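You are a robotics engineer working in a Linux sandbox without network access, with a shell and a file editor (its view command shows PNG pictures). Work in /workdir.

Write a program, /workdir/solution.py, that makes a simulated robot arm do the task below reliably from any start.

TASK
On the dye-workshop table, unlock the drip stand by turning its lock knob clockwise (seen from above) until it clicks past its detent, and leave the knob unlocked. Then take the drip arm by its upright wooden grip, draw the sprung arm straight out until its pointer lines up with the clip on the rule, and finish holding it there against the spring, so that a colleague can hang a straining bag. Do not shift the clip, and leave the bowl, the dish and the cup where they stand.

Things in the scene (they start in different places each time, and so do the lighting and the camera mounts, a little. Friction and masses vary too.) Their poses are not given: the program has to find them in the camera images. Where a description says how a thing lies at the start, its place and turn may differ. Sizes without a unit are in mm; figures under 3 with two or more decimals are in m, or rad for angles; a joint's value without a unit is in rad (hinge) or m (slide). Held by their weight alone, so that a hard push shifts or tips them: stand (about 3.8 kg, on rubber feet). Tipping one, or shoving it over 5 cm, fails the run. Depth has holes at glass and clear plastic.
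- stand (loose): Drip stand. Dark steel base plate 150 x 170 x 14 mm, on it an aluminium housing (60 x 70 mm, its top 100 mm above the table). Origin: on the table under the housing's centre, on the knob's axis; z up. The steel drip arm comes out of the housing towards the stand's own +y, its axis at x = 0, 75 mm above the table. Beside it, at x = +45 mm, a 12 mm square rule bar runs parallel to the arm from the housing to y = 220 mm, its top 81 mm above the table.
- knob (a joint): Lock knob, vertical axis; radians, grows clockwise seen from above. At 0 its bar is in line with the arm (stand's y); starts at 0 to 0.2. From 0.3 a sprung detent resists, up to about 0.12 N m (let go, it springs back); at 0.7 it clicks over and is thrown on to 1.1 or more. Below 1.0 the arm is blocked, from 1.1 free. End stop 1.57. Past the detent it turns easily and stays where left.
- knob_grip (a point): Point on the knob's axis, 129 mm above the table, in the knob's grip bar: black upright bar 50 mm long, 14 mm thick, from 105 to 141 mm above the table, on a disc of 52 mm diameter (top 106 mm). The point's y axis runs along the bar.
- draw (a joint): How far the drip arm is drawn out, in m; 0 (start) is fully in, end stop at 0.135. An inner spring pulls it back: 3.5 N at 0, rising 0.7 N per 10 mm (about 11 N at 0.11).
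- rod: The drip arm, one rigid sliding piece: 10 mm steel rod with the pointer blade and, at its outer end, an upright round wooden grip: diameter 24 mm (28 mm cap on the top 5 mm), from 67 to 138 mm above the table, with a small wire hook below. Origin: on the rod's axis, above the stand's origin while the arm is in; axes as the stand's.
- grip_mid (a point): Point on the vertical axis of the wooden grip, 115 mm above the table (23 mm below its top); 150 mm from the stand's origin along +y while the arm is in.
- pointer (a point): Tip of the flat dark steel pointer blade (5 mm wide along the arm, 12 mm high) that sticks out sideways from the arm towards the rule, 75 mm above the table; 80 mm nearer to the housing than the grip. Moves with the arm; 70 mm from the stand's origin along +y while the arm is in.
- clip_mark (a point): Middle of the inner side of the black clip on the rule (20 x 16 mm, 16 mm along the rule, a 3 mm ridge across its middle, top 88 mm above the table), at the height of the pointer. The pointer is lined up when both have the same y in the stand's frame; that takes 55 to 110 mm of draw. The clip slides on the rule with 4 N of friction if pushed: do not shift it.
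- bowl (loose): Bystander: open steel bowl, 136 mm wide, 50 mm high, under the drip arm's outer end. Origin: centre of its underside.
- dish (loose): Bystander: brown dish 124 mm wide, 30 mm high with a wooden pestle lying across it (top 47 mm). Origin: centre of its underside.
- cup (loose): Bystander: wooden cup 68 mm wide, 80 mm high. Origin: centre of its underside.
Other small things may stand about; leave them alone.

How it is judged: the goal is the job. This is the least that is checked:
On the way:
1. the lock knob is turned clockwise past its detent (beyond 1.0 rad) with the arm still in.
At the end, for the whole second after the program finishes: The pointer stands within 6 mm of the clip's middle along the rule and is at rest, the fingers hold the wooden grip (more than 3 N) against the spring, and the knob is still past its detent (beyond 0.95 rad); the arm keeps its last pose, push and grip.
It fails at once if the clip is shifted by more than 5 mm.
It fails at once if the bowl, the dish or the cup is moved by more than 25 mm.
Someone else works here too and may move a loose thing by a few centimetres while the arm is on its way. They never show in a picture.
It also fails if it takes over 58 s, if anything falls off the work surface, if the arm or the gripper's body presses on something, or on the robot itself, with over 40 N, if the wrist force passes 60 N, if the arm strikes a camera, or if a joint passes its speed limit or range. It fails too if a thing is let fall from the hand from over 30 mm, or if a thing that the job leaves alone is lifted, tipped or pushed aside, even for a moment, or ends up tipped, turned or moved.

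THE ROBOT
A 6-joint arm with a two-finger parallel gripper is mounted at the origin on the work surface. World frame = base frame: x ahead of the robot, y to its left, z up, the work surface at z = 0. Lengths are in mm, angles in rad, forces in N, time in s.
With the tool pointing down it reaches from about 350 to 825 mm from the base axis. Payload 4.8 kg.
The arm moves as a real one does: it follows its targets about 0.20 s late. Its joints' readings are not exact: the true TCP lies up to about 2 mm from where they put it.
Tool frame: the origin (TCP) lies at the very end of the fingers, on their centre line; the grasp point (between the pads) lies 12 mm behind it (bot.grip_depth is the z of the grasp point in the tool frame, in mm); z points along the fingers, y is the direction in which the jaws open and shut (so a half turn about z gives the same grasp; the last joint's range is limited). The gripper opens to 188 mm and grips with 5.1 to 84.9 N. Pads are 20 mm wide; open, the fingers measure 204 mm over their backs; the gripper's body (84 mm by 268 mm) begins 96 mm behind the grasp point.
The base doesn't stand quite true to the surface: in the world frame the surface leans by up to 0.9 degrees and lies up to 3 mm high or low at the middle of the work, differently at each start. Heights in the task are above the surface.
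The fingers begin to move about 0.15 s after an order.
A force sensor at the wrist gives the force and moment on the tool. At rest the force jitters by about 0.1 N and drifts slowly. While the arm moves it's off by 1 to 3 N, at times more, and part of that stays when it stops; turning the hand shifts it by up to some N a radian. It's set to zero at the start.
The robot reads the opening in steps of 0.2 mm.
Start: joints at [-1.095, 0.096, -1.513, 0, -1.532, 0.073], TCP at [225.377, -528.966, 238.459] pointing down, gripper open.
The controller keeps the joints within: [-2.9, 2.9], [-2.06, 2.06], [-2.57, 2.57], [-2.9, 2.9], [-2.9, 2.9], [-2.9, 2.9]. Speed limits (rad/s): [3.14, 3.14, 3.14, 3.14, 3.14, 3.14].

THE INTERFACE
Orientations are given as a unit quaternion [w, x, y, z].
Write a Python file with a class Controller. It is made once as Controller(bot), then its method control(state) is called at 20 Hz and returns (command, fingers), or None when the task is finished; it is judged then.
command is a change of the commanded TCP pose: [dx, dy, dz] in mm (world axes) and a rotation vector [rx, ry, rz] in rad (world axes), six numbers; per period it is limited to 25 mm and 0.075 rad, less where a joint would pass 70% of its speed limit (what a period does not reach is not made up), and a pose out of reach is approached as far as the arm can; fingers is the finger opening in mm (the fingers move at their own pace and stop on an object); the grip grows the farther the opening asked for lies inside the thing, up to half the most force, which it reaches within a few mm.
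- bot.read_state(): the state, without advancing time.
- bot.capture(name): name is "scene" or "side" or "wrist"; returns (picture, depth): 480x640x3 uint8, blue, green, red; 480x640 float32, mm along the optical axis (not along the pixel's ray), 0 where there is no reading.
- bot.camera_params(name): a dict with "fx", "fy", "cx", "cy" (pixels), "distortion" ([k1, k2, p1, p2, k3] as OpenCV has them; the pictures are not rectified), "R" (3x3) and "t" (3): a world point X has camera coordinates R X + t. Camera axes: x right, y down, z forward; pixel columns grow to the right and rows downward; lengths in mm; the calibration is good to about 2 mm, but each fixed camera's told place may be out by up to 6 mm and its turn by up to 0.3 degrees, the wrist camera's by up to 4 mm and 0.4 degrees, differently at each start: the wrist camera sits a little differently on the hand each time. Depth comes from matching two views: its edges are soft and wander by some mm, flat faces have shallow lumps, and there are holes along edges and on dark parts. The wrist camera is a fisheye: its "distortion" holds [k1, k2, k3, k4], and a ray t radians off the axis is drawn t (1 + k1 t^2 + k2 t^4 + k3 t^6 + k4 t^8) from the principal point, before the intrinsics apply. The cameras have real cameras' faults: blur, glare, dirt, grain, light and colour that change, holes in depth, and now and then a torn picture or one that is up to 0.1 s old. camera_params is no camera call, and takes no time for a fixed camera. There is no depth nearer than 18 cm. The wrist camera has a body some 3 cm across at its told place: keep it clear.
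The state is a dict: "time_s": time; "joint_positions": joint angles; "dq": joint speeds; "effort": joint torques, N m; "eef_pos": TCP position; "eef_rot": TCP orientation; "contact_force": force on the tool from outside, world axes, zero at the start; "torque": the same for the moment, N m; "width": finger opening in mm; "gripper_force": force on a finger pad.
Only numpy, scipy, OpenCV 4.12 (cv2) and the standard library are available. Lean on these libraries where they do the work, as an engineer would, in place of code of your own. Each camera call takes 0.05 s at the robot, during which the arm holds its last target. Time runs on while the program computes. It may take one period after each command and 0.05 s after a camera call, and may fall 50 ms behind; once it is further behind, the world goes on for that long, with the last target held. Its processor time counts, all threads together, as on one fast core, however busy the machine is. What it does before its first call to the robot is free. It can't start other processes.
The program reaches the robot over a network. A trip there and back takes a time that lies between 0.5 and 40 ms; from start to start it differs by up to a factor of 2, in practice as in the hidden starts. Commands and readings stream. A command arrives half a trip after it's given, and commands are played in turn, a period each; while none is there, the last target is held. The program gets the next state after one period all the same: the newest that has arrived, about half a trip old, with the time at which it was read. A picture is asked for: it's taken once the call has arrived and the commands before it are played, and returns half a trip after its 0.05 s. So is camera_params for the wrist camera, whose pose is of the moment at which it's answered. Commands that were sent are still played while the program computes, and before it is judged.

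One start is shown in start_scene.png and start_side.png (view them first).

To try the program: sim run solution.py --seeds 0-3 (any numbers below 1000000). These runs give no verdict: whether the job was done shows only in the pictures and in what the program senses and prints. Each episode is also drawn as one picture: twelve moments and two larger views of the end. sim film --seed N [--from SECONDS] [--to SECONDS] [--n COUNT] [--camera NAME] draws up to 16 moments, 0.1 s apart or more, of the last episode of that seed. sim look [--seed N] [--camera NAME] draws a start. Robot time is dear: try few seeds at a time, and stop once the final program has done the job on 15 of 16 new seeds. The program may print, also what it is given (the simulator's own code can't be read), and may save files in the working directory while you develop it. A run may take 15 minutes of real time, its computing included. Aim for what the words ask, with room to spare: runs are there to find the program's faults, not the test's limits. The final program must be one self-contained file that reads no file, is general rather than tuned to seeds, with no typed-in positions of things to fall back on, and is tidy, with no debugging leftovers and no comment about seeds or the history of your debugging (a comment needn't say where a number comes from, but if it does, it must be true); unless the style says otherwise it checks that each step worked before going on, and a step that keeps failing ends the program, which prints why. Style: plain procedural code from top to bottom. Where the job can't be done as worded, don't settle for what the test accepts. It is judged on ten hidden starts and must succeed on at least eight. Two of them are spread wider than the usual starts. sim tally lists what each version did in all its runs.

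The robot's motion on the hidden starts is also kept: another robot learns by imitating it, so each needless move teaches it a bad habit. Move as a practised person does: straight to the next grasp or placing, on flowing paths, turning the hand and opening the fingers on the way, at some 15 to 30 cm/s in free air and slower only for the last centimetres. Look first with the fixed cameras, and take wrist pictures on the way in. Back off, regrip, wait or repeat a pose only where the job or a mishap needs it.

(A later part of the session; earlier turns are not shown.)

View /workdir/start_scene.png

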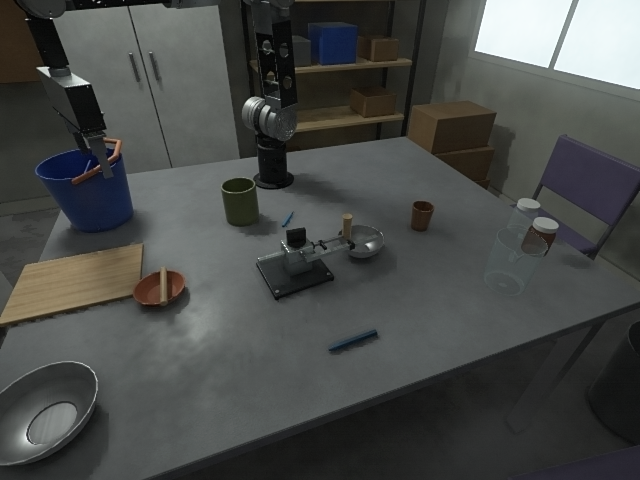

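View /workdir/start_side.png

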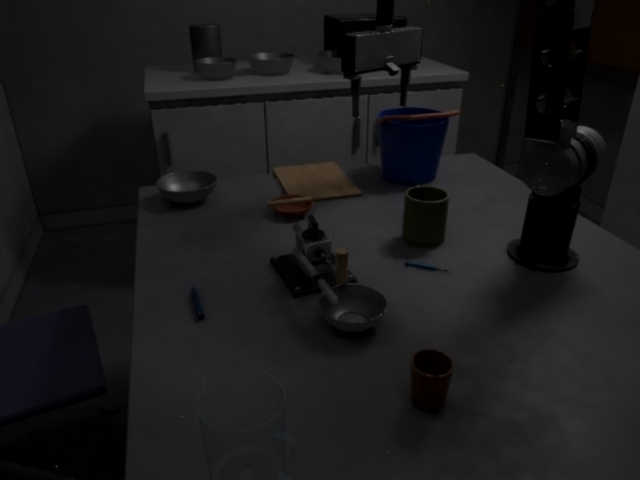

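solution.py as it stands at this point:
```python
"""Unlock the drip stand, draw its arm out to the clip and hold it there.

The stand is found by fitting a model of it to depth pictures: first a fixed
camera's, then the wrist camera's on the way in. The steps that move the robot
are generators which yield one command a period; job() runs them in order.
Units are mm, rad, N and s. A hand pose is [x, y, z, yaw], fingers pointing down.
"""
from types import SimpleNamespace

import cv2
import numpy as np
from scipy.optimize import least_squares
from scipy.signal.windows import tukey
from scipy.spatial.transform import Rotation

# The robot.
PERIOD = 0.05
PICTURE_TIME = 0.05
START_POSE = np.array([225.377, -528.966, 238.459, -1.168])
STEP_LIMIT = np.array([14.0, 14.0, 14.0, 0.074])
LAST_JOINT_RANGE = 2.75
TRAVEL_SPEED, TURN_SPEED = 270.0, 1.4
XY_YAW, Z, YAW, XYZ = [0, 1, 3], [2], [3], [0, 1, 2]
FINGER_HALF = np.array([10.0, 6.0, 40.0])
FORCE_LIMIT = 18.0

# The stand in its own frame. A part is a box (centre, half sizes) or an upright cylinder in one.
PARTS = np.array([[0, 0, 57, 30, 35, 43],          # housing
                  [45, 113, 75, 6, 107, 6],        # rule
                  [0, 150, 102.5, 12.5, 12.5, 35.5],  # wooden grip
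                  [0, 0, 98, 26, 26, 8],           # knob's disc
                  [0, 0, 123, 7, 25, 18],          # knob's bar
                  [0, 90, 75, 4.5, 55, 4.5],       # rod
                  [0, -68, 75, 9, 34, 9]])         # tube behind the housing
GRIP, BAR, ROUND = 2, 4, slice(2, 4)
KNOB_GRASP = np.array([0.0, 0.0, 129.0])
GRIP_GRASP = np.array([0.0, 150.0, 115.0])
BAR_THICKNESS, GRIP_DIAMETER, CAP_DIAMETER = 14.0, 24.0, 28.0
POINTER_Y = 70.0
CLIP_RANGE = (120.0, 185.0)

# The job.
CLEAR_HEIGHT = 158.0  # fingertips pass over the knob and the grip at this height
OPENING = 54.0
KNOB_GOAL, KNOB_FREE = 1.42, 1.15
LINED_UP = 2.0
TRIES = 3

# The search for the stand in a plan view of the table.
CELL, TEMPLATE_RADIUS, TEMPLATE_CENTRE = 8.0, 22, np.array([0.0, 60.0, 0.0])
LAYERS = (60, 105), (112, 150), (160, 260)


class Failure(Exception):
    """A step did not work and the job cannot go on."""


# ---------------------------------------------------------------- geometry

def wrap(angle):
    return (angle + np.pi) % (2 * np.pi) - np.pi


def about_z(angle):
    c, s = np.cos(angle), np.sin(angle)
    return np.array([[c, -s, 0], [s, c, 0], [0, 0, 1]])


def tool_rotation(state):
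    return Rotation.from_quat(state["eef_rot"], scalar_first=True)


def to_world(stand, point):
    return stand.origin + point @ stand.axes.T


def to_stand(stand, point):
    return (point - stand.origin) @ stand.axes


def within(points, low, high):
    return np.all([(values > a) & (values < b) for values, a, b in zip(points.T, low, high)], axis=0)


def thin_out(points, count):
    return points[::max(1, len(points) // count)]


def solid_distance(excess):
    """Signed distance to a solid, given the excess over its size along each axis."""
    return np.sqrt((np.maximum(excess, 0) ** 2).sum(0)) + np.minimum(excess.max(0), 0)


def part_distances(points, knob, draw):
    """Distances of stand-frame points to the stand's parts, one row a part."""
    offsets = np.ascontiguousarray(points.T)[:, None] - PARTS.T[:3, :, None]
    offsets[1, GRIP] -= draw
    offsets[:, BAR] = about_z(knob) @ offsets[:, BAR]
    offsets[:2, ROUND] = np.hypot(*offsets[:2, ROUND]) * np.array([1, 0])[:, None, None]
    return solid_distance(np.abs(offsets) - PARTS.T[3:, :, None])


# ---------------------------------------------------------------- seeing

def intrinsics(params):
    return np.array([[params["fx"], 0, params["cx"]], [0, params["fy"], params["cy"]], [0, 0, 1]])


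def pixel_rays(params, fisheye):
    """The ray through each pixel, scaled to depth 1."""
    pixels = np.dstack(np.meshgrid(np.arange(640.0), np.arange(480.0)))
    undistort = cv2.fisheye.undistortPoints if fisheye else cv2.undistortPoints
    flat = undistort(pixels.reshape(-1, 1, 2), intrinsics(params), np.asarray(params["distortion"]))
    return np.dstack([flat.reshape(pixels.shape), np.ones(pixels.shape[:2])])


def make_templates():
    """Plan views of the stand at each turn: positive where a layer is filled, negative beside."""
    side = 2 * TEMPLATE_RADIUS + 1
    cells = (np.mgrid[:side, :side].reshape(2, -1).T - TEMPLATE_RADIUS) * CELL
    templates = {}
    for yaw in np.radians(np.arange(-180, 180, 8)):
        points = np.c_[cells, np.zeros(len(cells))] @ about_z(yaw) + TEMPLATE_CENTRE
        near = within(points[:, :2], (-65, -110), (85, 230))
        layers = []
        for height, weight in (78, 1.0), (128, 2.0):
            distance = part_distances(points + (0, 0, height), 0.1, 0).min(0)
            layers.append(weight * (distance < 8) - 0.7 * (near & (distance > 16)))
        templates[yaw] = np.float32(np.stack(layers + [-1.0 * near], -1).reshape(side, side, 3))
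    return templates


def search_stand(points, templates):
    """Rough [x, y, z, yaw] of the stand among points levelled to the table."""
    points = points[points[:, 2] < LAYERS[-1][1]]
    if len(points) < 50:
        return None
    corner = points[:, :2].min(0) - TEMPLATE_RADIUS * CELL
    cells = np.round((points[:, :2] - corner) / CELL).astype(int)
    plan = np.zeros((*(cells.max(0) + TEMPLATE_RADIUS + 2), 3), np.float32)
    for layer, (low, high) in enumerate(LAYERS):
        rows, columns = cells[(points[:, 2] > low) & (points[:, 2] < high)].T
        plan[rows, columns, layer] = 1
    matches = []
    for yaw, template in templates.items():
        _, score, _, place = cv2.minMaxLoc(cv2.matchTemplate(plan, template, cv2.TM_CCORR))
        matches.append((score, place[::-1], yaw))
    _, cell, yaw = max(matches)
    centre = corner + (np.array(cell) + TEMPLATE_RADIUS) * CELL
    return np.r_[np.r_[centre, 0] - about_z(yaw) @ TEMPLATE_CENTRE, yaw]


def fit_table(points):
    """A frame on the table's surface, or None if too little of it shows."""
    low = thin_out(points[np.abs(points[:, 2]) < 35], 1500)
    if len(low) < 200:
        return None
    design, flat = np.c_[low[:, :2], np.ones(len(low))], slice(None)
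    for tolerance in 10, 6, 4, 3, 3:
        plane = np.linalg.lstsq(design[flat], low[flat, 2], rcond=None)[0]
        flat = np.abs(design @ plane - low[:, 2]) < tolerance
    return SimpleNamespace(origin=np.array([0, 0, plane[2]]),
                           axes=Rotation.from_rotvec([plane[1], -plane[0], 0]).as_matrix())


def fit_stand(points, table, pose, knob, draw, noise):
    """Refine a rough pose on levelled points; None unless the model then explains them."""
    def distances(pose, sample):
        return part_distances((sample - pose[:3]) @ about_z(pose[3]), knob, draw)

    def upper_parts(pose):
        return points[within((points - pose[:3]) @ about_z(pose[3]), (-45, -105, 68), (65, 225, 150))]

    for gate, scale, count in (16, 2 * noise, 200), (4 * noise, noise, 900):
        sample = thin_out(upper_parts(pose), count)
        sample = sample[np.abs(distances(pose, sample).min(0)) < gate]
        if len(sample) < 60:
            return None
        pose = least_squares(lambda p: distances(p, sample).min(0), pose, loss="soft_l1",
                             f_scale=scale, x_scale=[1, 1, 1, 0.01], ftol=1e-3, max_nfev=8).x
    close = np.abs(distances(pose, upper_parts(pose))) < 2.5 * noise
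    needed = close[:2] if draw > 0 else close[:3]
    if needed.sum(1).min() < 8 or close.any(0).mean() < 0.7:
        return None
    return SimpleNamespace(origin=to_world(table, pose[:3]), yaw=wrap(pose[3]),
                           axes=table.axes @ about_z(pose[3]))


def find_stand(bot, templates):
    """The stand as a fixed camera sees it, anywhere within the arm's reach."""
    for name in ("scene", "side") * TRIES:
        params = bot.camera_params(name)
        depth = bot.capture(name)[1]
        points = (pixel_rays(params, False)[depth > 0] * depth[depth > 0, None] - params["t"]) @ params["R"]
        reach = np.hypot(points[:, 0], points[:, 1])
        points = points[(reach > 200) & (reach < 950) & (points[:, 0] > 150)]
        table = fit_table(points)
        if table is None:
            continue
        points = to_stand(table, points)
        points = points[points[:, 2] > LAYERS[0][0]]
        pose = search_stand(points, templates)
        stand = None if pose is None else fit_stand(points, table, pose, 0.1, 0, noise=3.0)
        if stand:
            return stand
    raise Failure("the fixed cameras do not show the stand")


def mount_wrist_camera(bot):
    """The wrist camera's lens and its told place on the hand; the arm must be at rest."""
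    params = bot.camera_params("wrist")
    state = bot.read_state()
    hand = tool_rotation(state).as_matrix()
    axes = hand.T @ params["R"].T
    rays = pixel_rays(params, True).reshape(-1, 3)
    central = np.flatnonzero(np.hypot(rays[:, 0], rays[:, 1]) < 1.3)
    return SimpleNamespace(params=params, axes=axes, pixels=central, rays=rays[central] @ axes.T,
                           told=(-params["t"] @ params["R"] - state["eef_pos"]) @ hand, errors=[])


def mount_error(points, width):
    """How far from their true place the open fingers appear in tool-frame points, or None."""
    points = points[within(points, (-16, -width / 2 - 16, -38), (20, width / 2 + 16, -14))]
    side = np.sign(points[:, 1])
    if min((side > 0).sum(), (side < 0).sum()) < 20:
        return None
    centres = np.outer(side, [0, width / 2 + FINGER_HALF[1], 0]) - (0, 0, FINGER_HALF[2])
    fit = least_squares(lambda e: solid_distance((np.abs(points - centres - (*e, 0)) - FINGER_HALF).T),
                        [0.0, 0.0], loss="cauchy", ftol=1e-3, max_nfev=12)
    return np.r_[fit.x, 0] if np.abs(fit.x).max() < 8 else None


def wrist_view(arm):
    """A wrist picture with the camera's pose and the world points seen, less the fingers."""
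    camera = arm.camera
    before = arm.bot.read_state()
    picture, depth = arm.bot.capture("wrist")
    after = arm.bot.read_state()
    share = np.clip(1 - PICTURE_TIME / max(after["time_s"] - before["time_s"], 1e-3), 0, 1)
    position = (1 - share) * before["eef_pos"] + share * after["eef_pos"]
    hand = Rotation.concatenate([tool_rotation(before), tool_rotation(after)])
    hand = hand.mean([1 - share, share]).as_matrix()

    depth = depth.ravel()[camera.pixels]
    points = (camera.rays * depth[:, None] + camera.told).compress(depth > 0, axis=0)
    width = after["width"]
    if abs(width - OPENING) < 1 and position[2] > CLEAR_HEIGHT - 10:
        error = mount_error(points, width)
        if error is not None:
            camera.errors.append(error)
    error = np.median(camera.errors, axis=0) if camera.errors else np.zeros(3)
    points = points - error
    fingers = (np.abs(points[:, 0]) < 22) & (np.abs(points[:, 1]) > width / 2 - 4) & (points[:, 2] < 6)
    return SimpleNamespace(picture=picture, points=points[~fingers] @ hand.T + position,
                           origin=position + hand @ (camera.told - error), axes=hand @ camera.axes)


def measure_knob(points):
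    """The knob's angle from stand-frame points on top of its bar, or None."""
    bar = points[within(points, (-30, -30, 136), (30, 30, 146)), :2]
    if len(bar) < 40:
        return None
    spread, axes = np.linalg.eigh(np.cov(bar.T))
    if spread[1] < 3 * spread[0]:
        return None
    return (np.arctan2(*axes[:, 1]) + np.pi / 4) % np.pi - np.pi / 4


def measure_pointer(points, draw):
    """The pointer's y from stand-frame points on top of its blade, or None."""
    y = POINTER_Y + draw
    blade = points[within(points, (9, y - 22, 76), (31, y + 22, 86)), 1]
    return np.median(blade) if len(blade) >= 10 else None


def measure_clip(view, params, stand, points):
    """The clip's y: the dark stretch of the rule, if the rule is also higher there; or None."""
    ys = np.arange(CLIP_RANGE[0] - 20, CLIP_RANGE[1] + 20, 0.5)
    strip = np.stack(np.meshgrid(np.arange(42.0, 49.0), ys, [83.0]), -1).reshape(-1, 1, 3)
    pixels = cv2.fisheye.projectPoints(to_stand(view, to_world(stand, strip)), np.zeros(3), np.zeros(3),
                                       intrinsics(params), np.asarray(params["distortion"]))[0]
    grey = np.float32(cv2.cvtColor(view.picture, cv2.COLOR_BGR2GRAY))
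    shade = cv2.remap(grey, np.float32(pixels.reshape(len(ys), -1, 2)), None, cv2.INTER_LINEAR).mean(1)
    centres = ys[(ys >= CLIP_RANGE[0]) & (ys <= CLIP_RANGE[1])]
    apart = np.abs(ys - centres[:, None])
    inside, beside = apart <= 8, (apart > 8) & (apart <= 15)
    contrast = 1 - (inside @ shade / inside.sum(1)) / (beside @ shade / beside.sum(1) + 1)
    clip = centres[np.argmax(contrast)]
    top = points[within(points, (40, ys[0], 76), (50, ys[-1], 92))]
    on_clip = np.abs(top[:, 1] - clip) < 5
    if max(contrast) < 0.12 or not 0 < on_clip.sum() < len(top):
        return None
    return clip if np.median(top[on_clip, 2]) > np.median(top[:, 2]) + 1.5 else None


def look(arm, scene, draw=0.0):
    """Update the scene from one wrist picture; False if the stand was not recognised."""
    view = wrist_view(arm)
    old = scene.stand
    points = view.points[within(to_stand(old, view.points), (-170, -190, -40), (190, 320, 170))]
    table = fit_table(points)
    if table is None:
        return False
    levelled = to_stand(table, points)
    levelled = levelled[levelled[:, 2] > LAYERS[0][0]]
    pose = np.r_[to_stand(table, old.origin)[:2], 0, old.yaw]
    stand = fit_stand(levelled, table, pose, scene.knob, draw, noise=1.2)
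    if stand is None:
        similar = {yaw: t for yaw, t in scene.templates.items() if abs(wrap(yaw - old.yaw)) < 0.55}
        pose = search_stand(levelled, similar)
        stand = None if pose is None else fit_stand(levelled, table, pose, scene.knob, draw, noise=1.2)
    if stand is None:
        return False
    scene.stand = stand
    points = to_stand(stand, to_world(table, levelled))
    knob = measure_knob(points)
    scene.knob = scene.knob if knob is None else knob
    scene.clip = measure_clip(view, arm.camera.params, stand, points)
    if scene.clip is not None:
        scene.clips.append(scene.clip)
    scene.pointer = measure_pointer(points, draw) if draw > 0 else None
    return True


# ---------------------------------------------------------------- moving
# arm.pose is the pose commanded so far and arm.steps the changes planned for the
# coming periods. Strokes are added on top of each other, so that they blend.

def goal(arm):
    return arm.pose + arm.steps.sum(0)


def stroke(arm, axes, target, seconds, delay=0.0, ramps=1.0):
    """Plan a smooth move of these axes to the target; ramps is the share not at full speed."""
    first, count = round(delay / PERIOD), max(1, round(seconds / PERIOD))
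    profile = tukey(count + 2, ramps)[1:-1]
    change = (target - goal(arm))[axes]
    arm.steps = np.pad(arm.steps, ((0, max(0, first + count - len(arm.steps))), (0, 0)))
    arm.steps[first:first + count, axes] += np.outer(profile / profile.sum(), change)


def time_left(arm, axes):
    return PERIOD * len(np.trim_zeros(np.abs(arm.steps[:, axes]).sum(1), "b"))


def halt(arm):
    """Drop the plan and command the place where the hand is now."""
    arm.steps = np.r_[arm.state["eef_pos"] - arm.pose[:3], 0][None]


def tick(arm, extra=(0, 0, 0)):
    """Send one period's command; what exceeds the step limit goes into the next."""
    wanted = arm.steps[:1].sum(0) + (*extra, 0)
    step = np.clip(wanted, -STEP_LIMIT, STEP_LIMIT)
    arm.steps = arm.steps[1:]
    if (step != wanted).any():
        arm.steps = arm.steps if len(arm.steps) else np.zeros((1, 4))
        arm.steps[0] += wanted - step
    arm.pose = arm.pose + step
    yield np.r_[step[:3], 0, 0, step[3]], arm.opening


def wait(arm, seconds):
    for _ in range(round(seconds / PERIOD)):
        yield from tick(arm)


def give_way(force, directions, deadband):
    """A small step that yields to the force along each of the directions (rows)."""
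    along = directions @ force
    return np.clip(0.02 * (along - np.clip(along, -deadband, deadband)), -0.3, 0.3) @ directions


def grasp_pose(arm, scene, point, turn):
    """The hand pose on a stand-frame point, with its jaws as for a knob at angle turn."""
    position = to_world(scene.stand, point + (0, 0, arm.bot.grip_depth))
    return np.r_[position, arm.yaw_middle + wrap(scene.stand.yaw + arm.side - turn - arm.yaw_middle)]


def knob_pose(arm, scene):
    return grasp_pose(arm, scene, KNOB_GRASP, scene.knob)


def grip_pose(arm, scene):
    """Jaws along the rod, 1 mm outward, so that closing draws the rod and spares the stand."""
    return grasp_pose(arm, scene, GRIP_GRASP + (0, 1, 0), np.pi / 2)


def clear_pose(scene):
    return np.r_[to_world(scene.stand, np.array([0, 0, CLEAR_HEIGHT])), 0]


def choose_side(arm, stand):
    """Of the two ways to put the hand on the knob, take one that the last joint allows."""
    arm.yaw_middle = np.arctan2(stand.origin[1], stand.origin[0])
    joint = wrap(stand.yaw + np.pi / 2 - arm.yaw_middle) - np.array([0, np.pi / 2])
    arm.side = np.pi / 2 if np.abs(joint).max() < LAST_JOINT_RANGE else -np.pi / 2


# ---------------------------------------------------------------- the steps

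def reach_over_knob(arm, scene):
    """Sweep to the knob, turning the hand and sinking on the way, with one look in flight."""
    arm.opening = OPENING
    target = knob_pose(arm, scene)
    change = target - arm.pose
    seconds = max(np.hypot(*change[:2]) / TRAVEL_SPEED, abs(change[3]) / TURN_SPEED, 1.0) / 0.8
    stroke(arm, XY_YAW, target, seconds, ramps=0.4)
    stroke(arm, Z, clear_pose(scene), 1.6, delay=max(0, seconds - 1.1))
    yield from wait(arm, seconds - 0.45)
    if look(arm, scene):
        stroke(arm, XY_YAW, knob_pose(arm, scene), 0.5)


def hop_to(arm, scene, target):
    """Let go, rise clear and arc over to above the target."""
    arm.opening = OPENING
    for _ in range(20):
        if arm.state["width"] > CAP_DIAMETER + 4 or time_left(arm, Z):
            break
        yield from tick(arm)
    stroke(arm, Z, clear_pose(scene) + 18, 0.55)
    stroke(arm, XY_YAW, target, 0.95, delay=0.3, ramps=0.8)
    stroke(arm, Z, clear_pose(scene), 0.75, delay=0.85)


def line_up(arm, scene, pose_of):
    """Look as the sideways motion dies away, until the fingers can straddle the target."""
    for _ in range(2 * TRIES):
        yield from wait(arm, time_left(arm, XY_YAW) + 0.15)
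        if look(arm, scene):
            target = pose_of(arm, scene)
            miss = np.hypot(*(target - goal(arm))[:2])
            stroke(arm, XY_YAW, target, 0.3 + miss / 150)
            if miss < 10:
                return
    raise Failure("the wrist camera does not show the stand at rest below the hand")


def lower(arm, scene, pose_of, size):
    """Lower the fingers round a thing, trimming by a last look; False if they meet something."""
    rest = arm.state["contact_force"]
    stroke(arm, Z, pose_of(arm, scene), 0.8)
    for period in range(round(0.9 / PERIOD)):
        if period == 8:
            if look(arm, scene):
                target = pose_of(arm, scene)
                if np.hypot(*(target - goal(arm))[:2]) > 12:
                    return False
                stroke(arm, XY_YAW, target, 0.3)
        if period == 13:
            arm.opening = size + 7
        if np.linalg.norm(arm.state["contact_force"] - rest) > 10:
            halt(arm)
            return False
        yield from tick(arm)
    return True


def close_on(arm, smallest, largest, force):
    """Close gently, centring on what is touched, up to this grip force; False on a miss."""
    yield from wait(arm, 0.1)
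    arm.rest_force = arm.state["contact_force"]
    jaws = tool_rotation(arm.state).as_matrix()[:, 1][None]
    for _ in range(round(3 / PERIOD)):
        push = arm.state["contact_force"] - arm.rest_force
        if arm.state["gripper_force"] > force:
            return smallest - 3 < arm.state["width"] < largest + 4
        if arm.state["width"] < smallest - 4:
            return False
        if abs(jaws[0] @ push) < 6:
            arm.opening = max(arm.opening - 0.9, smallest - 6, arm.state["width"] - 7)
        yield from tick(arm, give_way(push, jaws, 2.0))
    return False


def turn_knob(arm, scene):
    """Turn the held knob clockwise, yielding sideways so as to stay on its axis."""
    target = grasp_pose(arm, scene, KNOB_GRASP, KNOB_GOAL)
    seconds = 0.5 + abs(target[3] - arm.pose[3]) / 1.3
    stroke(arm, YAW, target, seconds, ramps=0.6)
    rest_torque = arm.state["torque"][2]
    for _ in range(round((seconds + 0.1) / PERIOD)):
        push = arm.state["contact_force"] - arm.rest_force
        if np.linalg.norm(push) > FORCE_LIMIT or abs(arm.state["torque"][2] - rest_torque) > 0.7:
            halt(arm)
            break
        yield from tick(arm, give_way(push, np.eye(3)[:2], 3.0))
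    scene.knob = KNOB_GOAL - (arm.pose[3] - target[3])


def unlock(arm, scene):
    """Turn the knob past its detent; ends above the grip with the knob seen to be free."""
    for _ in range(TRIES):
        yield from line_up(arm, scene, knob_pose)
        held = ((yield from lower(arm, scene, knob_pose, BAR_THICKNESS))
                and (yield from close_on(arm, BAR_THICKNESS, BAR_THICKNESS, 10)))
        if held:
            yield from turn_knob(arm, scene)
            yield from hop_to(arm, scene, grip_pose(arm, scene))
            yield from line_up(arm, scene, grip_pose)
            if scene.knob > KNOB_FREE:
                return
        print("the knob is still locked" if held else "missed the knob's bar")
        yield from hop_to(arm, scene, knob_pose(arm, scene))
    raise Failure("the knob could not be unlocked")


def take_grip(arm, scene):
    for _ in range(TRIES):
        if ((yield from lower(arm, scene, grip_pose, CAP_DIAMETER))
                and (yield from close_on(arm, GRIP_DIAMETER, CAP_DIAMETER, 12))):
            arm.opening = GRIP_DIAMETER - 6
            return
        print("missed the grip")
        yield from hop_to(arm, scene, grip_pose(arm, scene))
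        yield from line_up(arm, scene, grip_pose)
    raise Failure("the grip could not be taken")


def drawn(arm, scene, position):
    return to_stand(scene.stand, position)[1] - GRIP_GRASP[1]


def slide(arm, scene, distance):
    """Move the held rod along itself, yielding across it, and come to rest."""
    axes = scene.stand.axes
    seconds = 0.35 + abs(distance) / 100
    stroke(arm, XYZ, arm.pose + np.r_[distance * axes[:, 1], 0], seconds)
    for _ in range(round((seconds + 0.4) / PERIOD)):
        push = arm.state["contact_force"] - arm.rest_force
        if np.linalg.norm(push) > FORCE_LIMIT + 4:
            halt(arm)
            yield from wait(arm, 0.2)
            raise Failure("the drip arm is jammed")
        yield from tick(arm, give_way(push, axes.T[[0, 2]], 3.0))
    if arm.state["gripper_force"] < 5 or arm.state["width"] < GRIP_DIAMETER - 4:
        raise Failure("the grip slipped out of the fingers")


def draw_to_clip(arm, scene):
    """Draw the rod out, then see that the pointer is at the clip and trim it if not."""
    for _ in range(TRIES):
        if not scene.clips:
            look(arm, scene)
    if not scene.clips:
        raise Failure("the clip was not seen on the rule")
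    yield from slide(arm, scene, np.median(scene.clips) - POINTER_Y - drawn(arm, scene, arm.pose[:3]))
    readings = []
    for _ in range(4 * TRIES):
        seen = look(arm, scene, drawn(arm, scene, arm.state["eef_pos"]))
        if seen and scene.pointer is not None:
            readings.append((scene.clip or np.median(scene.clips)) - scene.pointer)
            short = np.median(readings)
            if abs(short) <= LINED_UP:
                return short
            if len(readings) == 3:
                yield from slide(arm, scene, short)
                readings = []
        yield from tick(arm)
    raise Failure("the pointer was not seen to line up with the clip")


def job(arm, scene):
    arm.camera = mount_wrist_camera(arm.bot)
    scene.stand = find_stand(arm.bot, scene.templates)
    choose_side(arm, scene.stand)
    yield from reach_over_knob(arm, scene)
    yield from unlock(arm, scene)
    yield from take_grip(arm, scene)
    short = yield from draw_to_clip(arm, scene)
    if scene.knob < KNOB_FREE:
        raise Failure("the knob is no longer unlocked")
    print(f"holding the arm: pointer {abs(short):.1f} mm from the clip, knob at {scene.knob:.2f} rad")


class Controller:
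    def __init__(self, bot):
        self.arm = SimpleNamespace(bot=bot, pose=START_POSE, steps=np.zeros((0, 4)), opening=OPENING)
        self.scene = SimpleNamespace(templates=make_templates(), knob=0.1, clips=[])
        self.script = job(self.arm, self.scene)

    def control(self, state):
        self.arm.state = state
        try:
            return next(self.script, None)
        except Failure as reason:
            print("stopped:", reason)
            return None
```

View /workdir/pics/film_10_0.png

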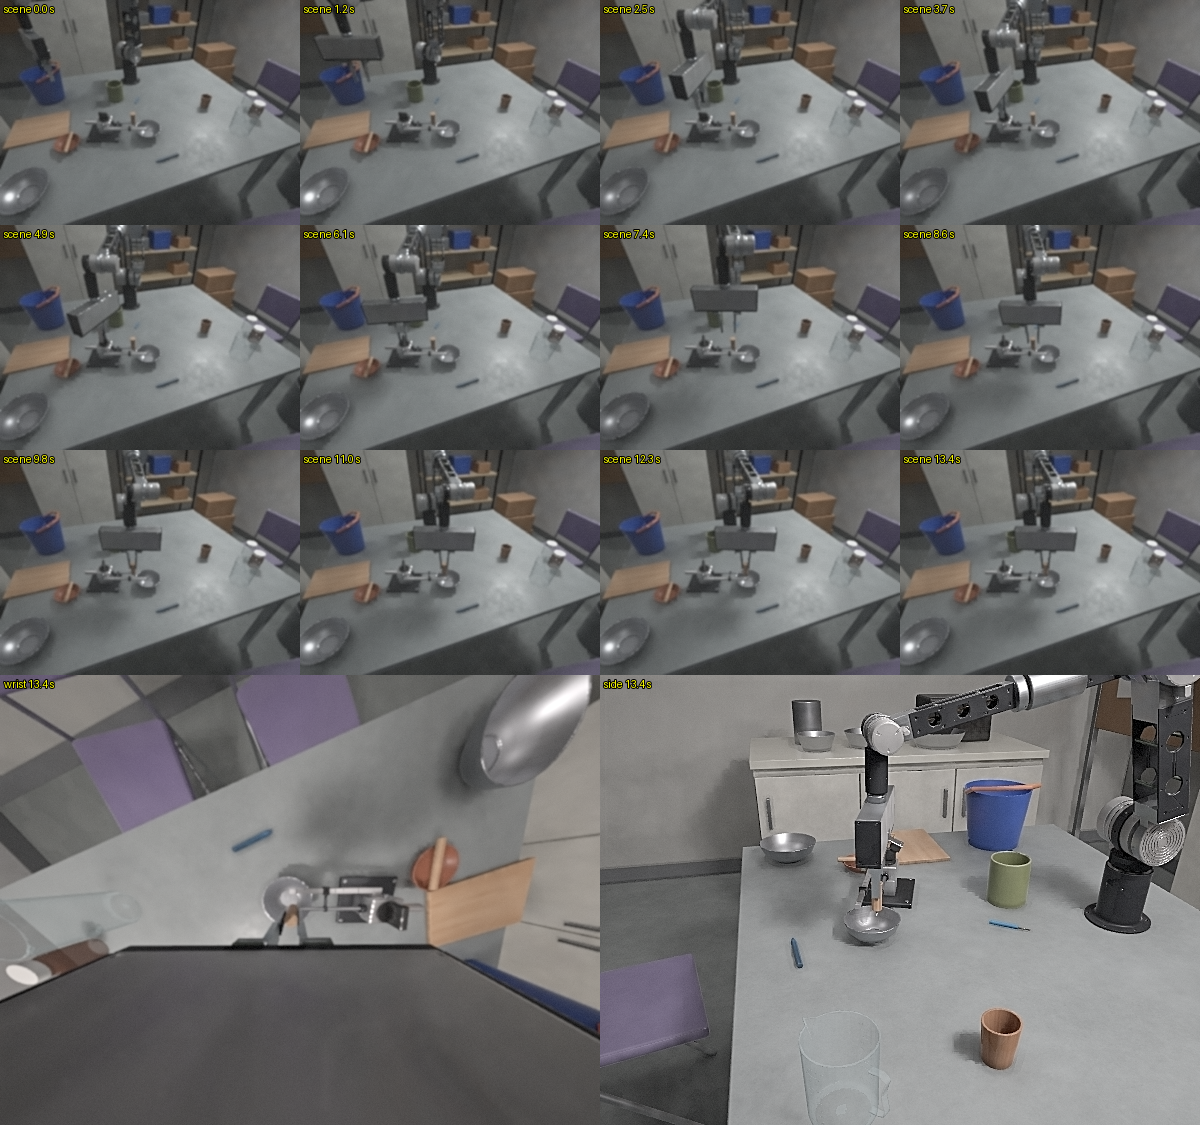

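```bash
cd /workdir; cat > chk.py <<'E'
import pickle,sys,cv2,numpy as np,solution as S
from types import SimpleNamespace as N
np.set_printoptions(suppress=True,precision=2,linewidth=200)
class B:
    def camera_params(s,n):return s.p
    def capture(s,n):s.st=s.st2;return s.im
    def read_state(s):return s.st
def ortho(v,p,st,z,x0,x1,y0,y1,k=6):
    g=np.stack(np.meshgrid(np.arange(x0,x1,1/k),np.arange(y0,y1,1/k),[z],indexing='ij'),-1);sh=g.shape[:2]
    px=cv2.fisheye.projectPoints(S.to_stand(v,S.to_world(st,g.reshape(-1,1,3))),np.zeros(3),np.zeros(3),S.intrinsics(p),p['distortion'])[0]
    o=cv2.remap(v.picture,np.float32(px.reshape(*sh,2)),None,cv2.INTER_CUBIC);return cv2.normalize(o,None,0,255,cv2.NORM_MINMAX)
out=[]
for f in sys.argv[1:]:
    L=pickle.load(open(f,'rb'));b=B();b.p=L['wrist_p'];b.st=L['ticks'][0][0];arm=N(bot=b,camera=S.mount_wrist_camera(b))
    W=[p for p in L['pics'] if p[0]=='wrist'];sl=[]
    for (n,im,a,c),(t,ok,st,draw) in zip(W,L['looks']):
        b.st,b.st2,b.im=a,c,im;v=S.wrist_view(arm);Q=S.to_stand(st,v.points)
        h=[np.median(Q[S.within(Q,(42,a,76),(48,c,86)),2]) for a,c in((20,60),(195,215))];sl.append(h[1]-h[0])
    cl=S.measure_clip(v,b.p,st,Q);print(f,'rule rise far-near',np.array(sl),cl)
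    y0=round(cl)-50
    o=ortho(v,b.p,st,81.,-25,62,y0,y0+150,4)
    for d in(-6,6):cv2.line(o,(int((cl-y0+d)*4),0),(int((cl-y0+d)*4),60),(0,255,0));cv2.line(o,(int((cl-y0+d)*4),320),(int((cl-y0+d)*4),400),(0,255,0))
    out.append(o)
while len(out)%3 and len(out)>1:out.append(out[0]*0)
cv2.imwrite('a.png',np.vstack([np.hstack(out[i:i+3]) for i in range(0,len(out),3)]))
E
python3 chk.py data/r_548_-267.pkl
python3 - <<'E'
import pickle,numpy as np,cv2
L=pickle.load(open('/workdir/data/r_548_-267.pkl','rb'));T=[t for t in L['ticks'] if .2<t[0]['time_s']<1.7 or 6.2<t[0]['time_s']<7.5]
A=L['ticks'];c=np.array([t[1][:3] for t in A]);p=np.array([t[0]['eef_pos'] for t in A]);tt=np.array([t[0]['time_s'] for t in A]);m=(tt<1.7)|((tt>6.3)&(tt<7.5))
for d in(1,2,3,4):
  for a in(.25,.3,.35,.4,.45,.5):
    f=c[0].copy();o=[]
    for i in range(len(c)):f=f+a*(c[max(i-d,0)]-f);o.append(f)
    print(d,a,np.sqrt(((np.array(o)-p)[m]**2).sum(1).mean()).round(1),end=' | ')
  print()
log,pics,x,pl=pickle.load(open('/workdir/data/f549.pkl','rb'))
im=[p for p in pics if p[0]=='shut'][0][2][0];im2=[p for p in L['pics'] if p[0]=='wrist'][-1][1][0]
cv2.imwrite('/workdir/b.png',np.hstack([cv2.resize(i[230:330,255:355],None,fx=8,fy=8,interpolation=cv2.INTER_CUBIC) for i in(im,im2)]))
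E
```

View /workdir/a.png

View /workdir/b.png

```text
data/r_548_-267.pkl rule rise far-near [-1.43 -0.31 -0.49  0.14  0.45 -0.12 -0.14 -0.74 -0.47] 135.0
1 0.25 18.2 | 1 0.3 23.7 | 1 0.35 28.0 | 1 0.4 31.3 | 1 0.45 34.0 | 1 0.5 36.2 | 
2 0.25 9.3 | 2 0.3 14.2 | 2 0.35 18.3 | 2 0.4 21.5 | 2 0.45 24.1 | 2 0.5 26.2 | 
3 0.25 4.5 | 3 0.3 5.4 | 3 0.35 8.8 | 3 0.4 11.8 | 3 0.45 14.3 | 3 0.5 16.4 | 
4 0.25 11.3 | 4 0.3 6.2 | 4 0.35 3.2 | 4 0.4 3.3 | 4 0.45 5.1 | 4 0.5 6.9 |
```

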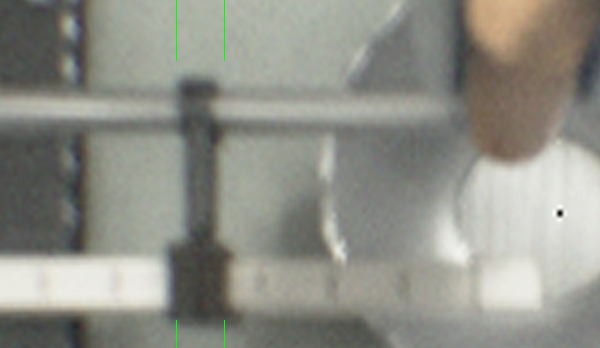

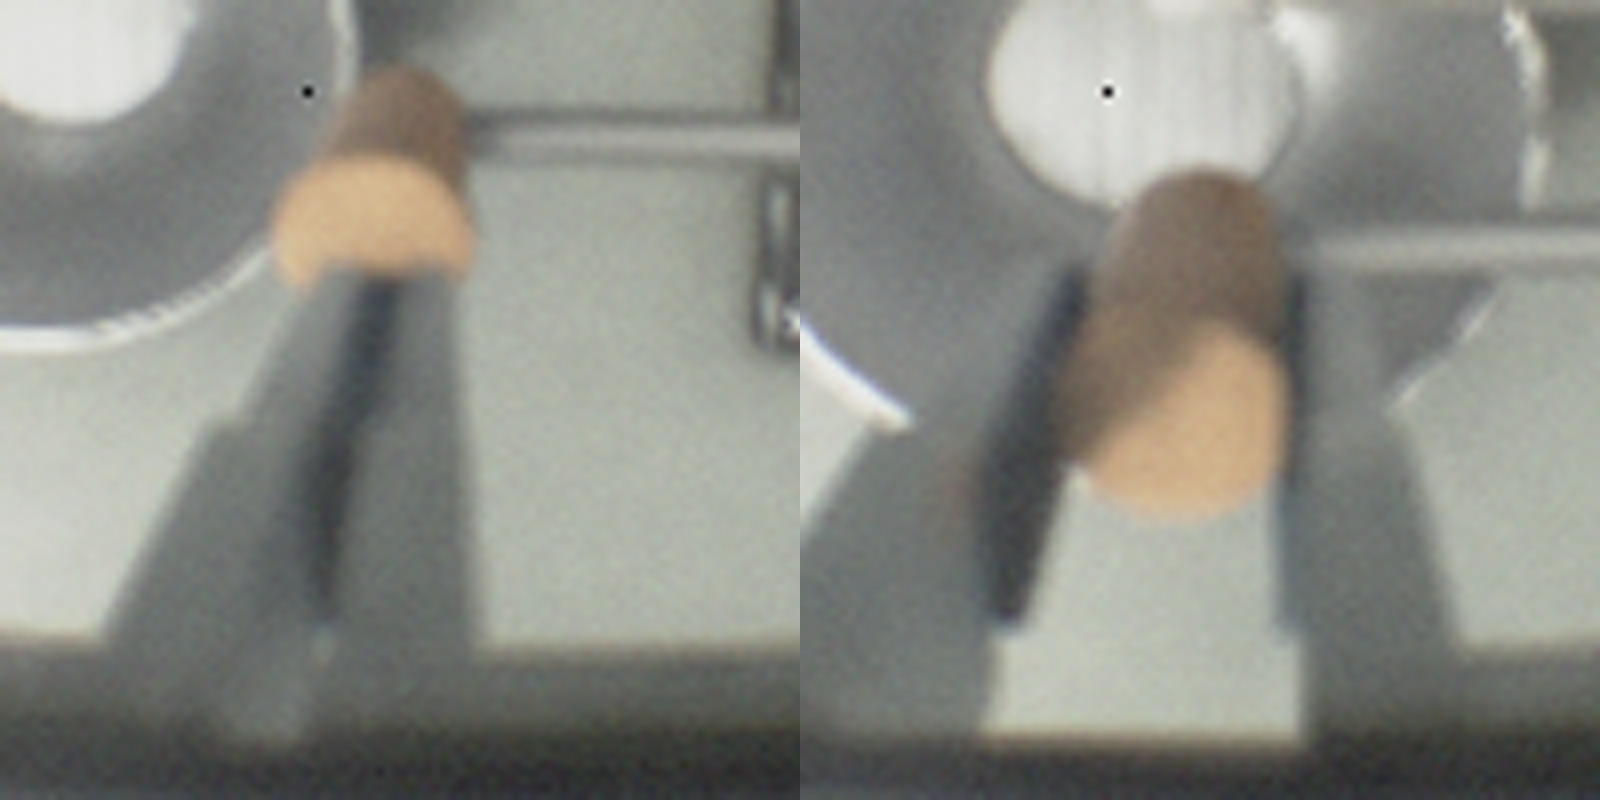

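```bash
cd /workdir; python3 - <<'E'
s=open('solution.py').read()
s=s.replace('LAST_JOINT_RANGE = 2.75','LAST_JOINT_RANGE = 2.85\nLAG_PERIODS, LAG_SHARE = 4, 0.37  # the free arm follows after a delay, closing this share a period')
s=s.replace('FORCE_LIMIT = 18.0\n','')
s=s.replace('CLIP_RANGE =','SPRING_PRELOAD, SPRING_RATE = 3.5, 0.07\nCLIP_RANGE =')
s=s.replace('LINED_UP = 2.0','LINED_UP = 2.5\nROD_LIFT = 1.5  # upward force on the drawn rod; pressing it down would rock the stand')
s=s.replace('''def fit_stand(points, table, pose, knob, draw, noise):''','''def fit_stand(points, table, pose, knob, draw, noise):''')
s=s.replace('''    needed = close[:2] if draw > 0 else close[:3]
    if needed.sum(1).min() < 8 or''','''    if close[[HOUSING, RULE]].sum(1).min() < 20 or''')
s=s.replace('GRIP, BAR, ROUND = 2, 4, slice(2, 4)','HOUSING, RULE, GRIP, BAR, ROUND = 0, 1, 2, 4, slice(2, 4)')
a=s.index('def give_way');b=s.index('def grasp_pose')
s=s[:a]+'''def steer(arm, target):
    """Blend in a sideways correction towards the target; returns its size."""
    miss = np.hypot(*(target - goal(arm))[:2])
    stroke(arm, XY_YAW, target, 0.3 + miss / 150)
    return miss


'''+s[b:]
s=s.replace('''    """Jaws along the rod, 1 mm outward, so that closing draws the rod and spares the stand."""
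    return grasp_pose(arm, scene, GRIP_GRASP + (0, 1, 0), np.pi / 2)''','''    """Jaws along the rod, so that the draw does not rely on friction."""
    return grasp_pose(arm, scene, GRIP_GRASP, np.pi / 2)''')
a=s.index('def reach_over_knob');b=s.index('def job')
s=s[:a]+'''def reach_over_knob(arm, scene):
    """Sweep to the knob, turning the hand and sinking on the way, with one look in flight."""
    target = knob_pose(arm, scene)
    change = target - arm.pose
    seconds = max(np.hypot(*change[:2]) / TRAVEL_SPEED, abs(change[3]) / TURN_SPEED, 1.0) / 0.8
    stroke(arm, XY_YAW, target, seconds, ramps=0.4)
    stroke(arm, Z, clear_pose(scene), 1.4, delay=max(0, seconds - 0.85), ramps=0.7)
    yield from wait(arm, seconds - 0.45)
    if look(arm, scene):
        steer(arm, knob_pose(arm, scene))


def hop_to(arm, scene, target):
    """Let go, rise clear and arc over to above the target."""
    arm.opening = OPENING
    stroke(arm, Z, clear_pose(scene) + (0, 0, 20, 0), 0.55, delay=0.1)
    stroke(arm, XY_YAW, target, 0.95, delay=0.35, ramps=0.8)
    stroke(arm, Z, clear_pose(scene), 0.75, delay=1.1)


def line_up(arm, scene, pose_of):
    """Look as the sideways motion dies away, until the fingers can straddle the target."""
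    for _ in range(2 * TRIES):
        yield from wait(arm, time_left(arm, XY_YAW) + 0.15)
        if look(arm, scene) and steer(arm, pose_of(arm, scene)) < 10:
            return
    raise Failure("the wrist camera does not show the stand at rest below the hand")


def grasp(arm, scene, pose_of, smallest, largest):
    """Lower the fingers round a thing, trimming by a last look, and close them; False on a miss."""
    rest = arm.state["contact_force"]
    stroke(arm, Z, pose_of(arm, scene), 0.65, ramps=0.8)
    for period in range(round(2.5 / PERIOD)):
        if period == 7 and look(arm, scene) and steer(arm, pose_of(arm, scene)) > 12:
            break
        if period == 14:
            arm.opening = smallest - 6
        if arm.state["gripper_force"] <= 10:
            arm.rest_force = arm.state["contact_force"]
        elif smallest - 2 < arm.state["width"] < largest + 4:
            return True
        if np.linalg.norm(arm.state["contact_force"] - rest) > 14 or arm.state["width"] < smallest - 3:
            break
        yield from tick(arm)
    halt(arm)
    return False


def turn_knob(arm, scene):
    """Turn the held knob clockwise, stopping if it binds."""
    target = grasp_pose(arm, scene, KNOB_GRASP, KNOB_GOAL)
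    seconds = 0.45 + abs(target[3] - arm.pose[3]) / TURN_SPEED
    stroke(arm, YAW, target, seconds, ramps=0.6)
    rest_torque = arm.state["torque"][2]
    for _ in range(round((seconds + 0.05) / PERIOD)):
        if (np.linalg.norm(arm.state["contact_force"] - arm.rest_force) > 18
                or abs(arm.state["torque"][2] - rest_torque) > 0.7):
            halt(arm)
            break
        yield from tick(arm)
    scene.knob = KNOB_GOAL - (arm.pose[3] - target[3])


def unlock(arm, scene):
    """Turn the knob past its detent; ends above the grip with the knob checked from there."""
    for _ in range(TRIES):
        yield from line_up(arm, scene, knob_pose)
        held = yield from grasp(arm, scene, knob_pose, BAR_THICKNESS, BAR_THICKNESS)
        if held:
            yield from turn_knob(arm, scene)
            hop_to(arm, scene, grip_pose(arm, scene))
            yield from line_up(arm, scene, grip_pose)
            if scene.knob > KNOB_FREE:
                return
        print("the knob is still locked" if held else "missed the knob's bar")
        hop_to(arm, scene, knob_pose(arm, scene))
    yield from wait(arm, time_left(arm, Z))
    raise Failure("the knob could not be unlocked")


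def take_grip(arm, scene):
    for _ in range(TRIES):
        if (yield from grasp(arm, scene, grip_pose, GRIP_DIAMETER, CAP_DIAMETER)):
            return
        print("missed the grip")
        hop_to(arm, scene, grip_pose(arm, scene))
        yield from line_up(arm, scene, grip_pose)
    raise Failure("the grip could not be taken")


def drawn(arm, scene):
    """How far the held rod is out, going by the hand's place."""
    return to_stand(scene.stand, arm.state["eef_pos"])[1] - GRIP_GRASP[1]


def slide(arm, scene, distance):
    """Move the held rod along itself and come to rest.

    The arm gives under the spring by several mm. That sag is how far the hand
    trails the place where the unloaded arm would be, and is added to the command.
    """
    across, along, up = scene.stand.axes.T
    seconds = 0.4 + abs(distance) / 100
    end = arm.state["eef_pos"] @ along + distance
    stroke(arm, XYZ, goal(arm) + np.r_[distance * along, 0], seconds, ramps=0.8)
    unloaded = arm.pose[:3] @ along
    commands, places = [unloaded] * LAG_PERIODS, []
    made_up = goal(arm)[:3] @ along - end
    for _ in range(round((seconds + 2) / PERIOD)):
        push = arm.state["contact_force"] - arm.rest_force
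        if -push @ along > SPRING_PRELOAD + SPRING_RATE * drawn(arm, scene) + 10:
            halt(arm)
            yield from wait(arm, 0.2)
            raise Failure("the drip arm is jammed")
        if arm.state["gripper_force"] < 3 or arm.state["width"] < GRIP_DIAMETER - 3:
            raise Failure("the grip slipped out of the fingers")
        places.append(arm.state["eef_pos"] @ along)
        if not time_left(arm, XYZ) and np.abs(np.array(places[-3:]) - end).max() < 0.8:
            break
        unloaded += LAG_SHARE * (commands[-LAG_PERIODS] - unloaded)
        more = 0.3 * (unloaded - places[-1] - made_up)
        made_up += more
        give_up = np.clip(0.05 * (push @ up + ROD_LIFT), -0.4, 0.4)
        give_across = 0.05 * (push @ across - np.clip(push @ across, -2, 2))
        yield from tick(arm, more * along + give_up * up + give_across * across)
        commands.append(arm.pose[:3] @ along)


def draw_to_clip(arm, scene):
    """Draw the rod out, then see that the pointer is at the clip and trim it if not."""
    for _ in range(TRIES):
        if not scene.clips:
            look(arm, scene)
    if not scene.clips:
        raise Failure("the clip was not seen on the rule")
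    yield from slide(arm, scene, np.median(scene.clips) - POINTER_Y)
    readings = []
    for _ in range(4 * TRIES):
        if look(arm, scene, drawn(arm, scene)) and scene.pointer is not None:
            readings.append(np.median(scene.clips) - scene.pointer)
            short = np.median(readings)
            if abs(short) <= LINED_UP:
                return short
            if len(readings) == 3:
                yield from slide(arm, scene, short)
                readings = []
        yield from tick(arm)
    raise Failure("the pointer was not seen to line up with the clip")


'''+s[b:]
open('solution.py','w').write(s)
E
cat solution.py devtail.py > dev.py; sim run dev.py --seeds 1-3
```

```text
seed 1: ran (11.9 s, 0.18 s of it while the program computed)
  peaks (forces smoothed over 0.04 s; joint_speed as a share of its limit): {'wrist_N': 9.68, 'joint_speed': 0.52}
  printed:
    fixed [510.2 -25.9 129.8] 0.292
    look t2.51 z236 True [505.3 -20.1 129.6] yaw 0.266 knob 0.03 clip 149.5 ptr None kin  [-2.9 -3.5] cpu 0.061
    look t3.18 z195 True [503.4 -24.3 130.5] yaw 0.257 knob 0.06 clip 150.0 ptr None kin  [-2.9 -3.4] cpu 0.059
    look t3.60 z159 True [503.  -24.  130.7] yaw 0.251 knob 0.00 clip 150.0 ptr None kin  [-2.8 -3.5] cpu 0.063
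    look t7.37 z181 True [503.1 -26.4 130.2] yaw 0.258 knob 1.39 clip 151.0 ptr None kin  [-2.8 -3.5] cpu 0.058
    look t7.78 z158 True [503.3 -26.1 130.2] yaw 0.260 knob 1.41 clip 150.5 ptr None kin  [-2.8 -3.5] cpu 0.057
    look t10.45 z106 True [502.6 -26.5 130.6] yaw 0.258 knob 1.41 clip 151.0 ptr 151.0 kin 149.9 [-2.8 -3.5] cpu 0.049
    holding the arm: pointer 0.7 mm from the clip, knob at 1.41 rad
    data/r_508_-25.pkl end t 10.45
    {'reach_over_knob': 5.1, 'line_up': 5.9, 'grasp': 3.6, 'turn_knob': 5.0, 'slide': 12.1, '': 0.0} w 25.4 gf 42.5 F [ 4.7 -8.4 -1.5]
seed 2: ran (11.9 s, 0.12 s of it while the program computed)
  peaks (forces smoothed over 0.04 s; joint_speed as a share of its limit): {'wrist_N': 10.75, 'joint_speed': 0.51}
  printed:
    fixed [569.  -73.1 124.2] -0.01
    look t2.41 z237 True [574.2 -75.2 127.7] yaw -0.032 knob 0.14 clip 171.0 ptr None kin  [-3.7 -0.2] cpu 0.057
    look t3.08 z192 True [571.6 -74.9 127.3] yaw -0.034 knob 0.16 clip 171.5 ptr None kin  [-3.6 -0.1] cpu 0.061
    look t3.51 z156 True [571.6 -75.  127.9] yaw -0.033 knob 0.10 clip 171.0 ptr None kin  [-3.6  0. ] cpu 0.053
    look t7.23 z178 True [569.7 -76.5 128.2] yaw -0.031 knob 1.42 clip 171.0 ptr None kin  [-3.5  0.1] cpu 0.059
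    look t7.66 z156 True [569.9 -76.3 128.1] yaw -0.032 knob 1.42 clip 171.5 ptr None kin  [-3.5  0. ] cpu 0.052
    look t10.43 z105 True [568.3 -76.2 128.8] yaw -0.033 knob 1.42 clip 172.0 ptr 172.2 kin 170.5 [-3.5  0. ] cpu 0.046
    holding the arm: pointer 0.9 mm from the clip, knob at 1.42 rad
    data/r_569_-71.pkl end t 10.4333
    {'reach_over_knob': 4.2, 'line_up': 7.2, 'grasp': 2.0, 'turn_knob': 5.2, 'slide': 10.1, '': 0.0} w 25.4 gf 42.5 F [  0.3 -10.9  -1.5]
seed 3: ran (11.67 s, 0.07 s of it while the program computed)
  peaks (forces smoothed over 0.04 s; joint_speed as a share of its limit): {'wrist_N': 11.15, 'joint_speed': 0.51}
  printed:
    fixed [ 473.2 -273.7  121.3] 0.059
    look t2.10 z241 True [ 474.3 -275.4  127.1] yaw 0.018 knob 0.17 clip 178.0 ptr None kin  [-0.5 -0.6] cpu 0.064
    look t2.77 z189 True [ 473.4 -275.   127.5] yaw 0.014 knob 0.15 clip 176.5 ptr None kin  [-0.4 -0.7] cpu 0.061
    look t3.18 z152 True [ 473.5 -275.4  127.5] yaw 0.019 knob 0.05 clip 176.5 ptr None kin  [-0.3 -0.6] cpu 0.062
    look t6.95 z178 True [ 471.8 -276.1  126.7] yaw 0.016 knob 1.42 clip 178.0 ptr None kin  [-0.3 -0.5] cpu 0.053
    look t7.37 z156 True [ 471.9 -275.9  126.6] yaw 0.020 knob 1.43 clip 177.0 ptr None kin  [-0.3 -0.6] cpu 0.056
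    look t10.23 z104 True [ 470.6 -275.8  126.4] yaw 0.015 knob 1.43 clip 177.5 ptr 177.5 kin 175.8 [-0.3 -0.6] cpu 0.051
    holding the arm: pointer 0.3 mm from the clip, knob at 1.43 rad
    data/r_475_-273.pkl end t 10.2333
    {'reach_over_knob': 2.3, 'line_up': 7.1, 'grasp': 1.5, 'turn_knob': 4.9, 'slide': 9.6, '': 0.0} w 25.4 gf 42.5 F [  0.3 -11.3  -1.6]
seed 1 drawn, picture: /workdir/pics/film_13_1.png
seed 2 drawn, picture: /workdir/pics/film_13_2.png
seed 3 drawn, picture: /workdir/pics/film_13_3.png
3 run
```

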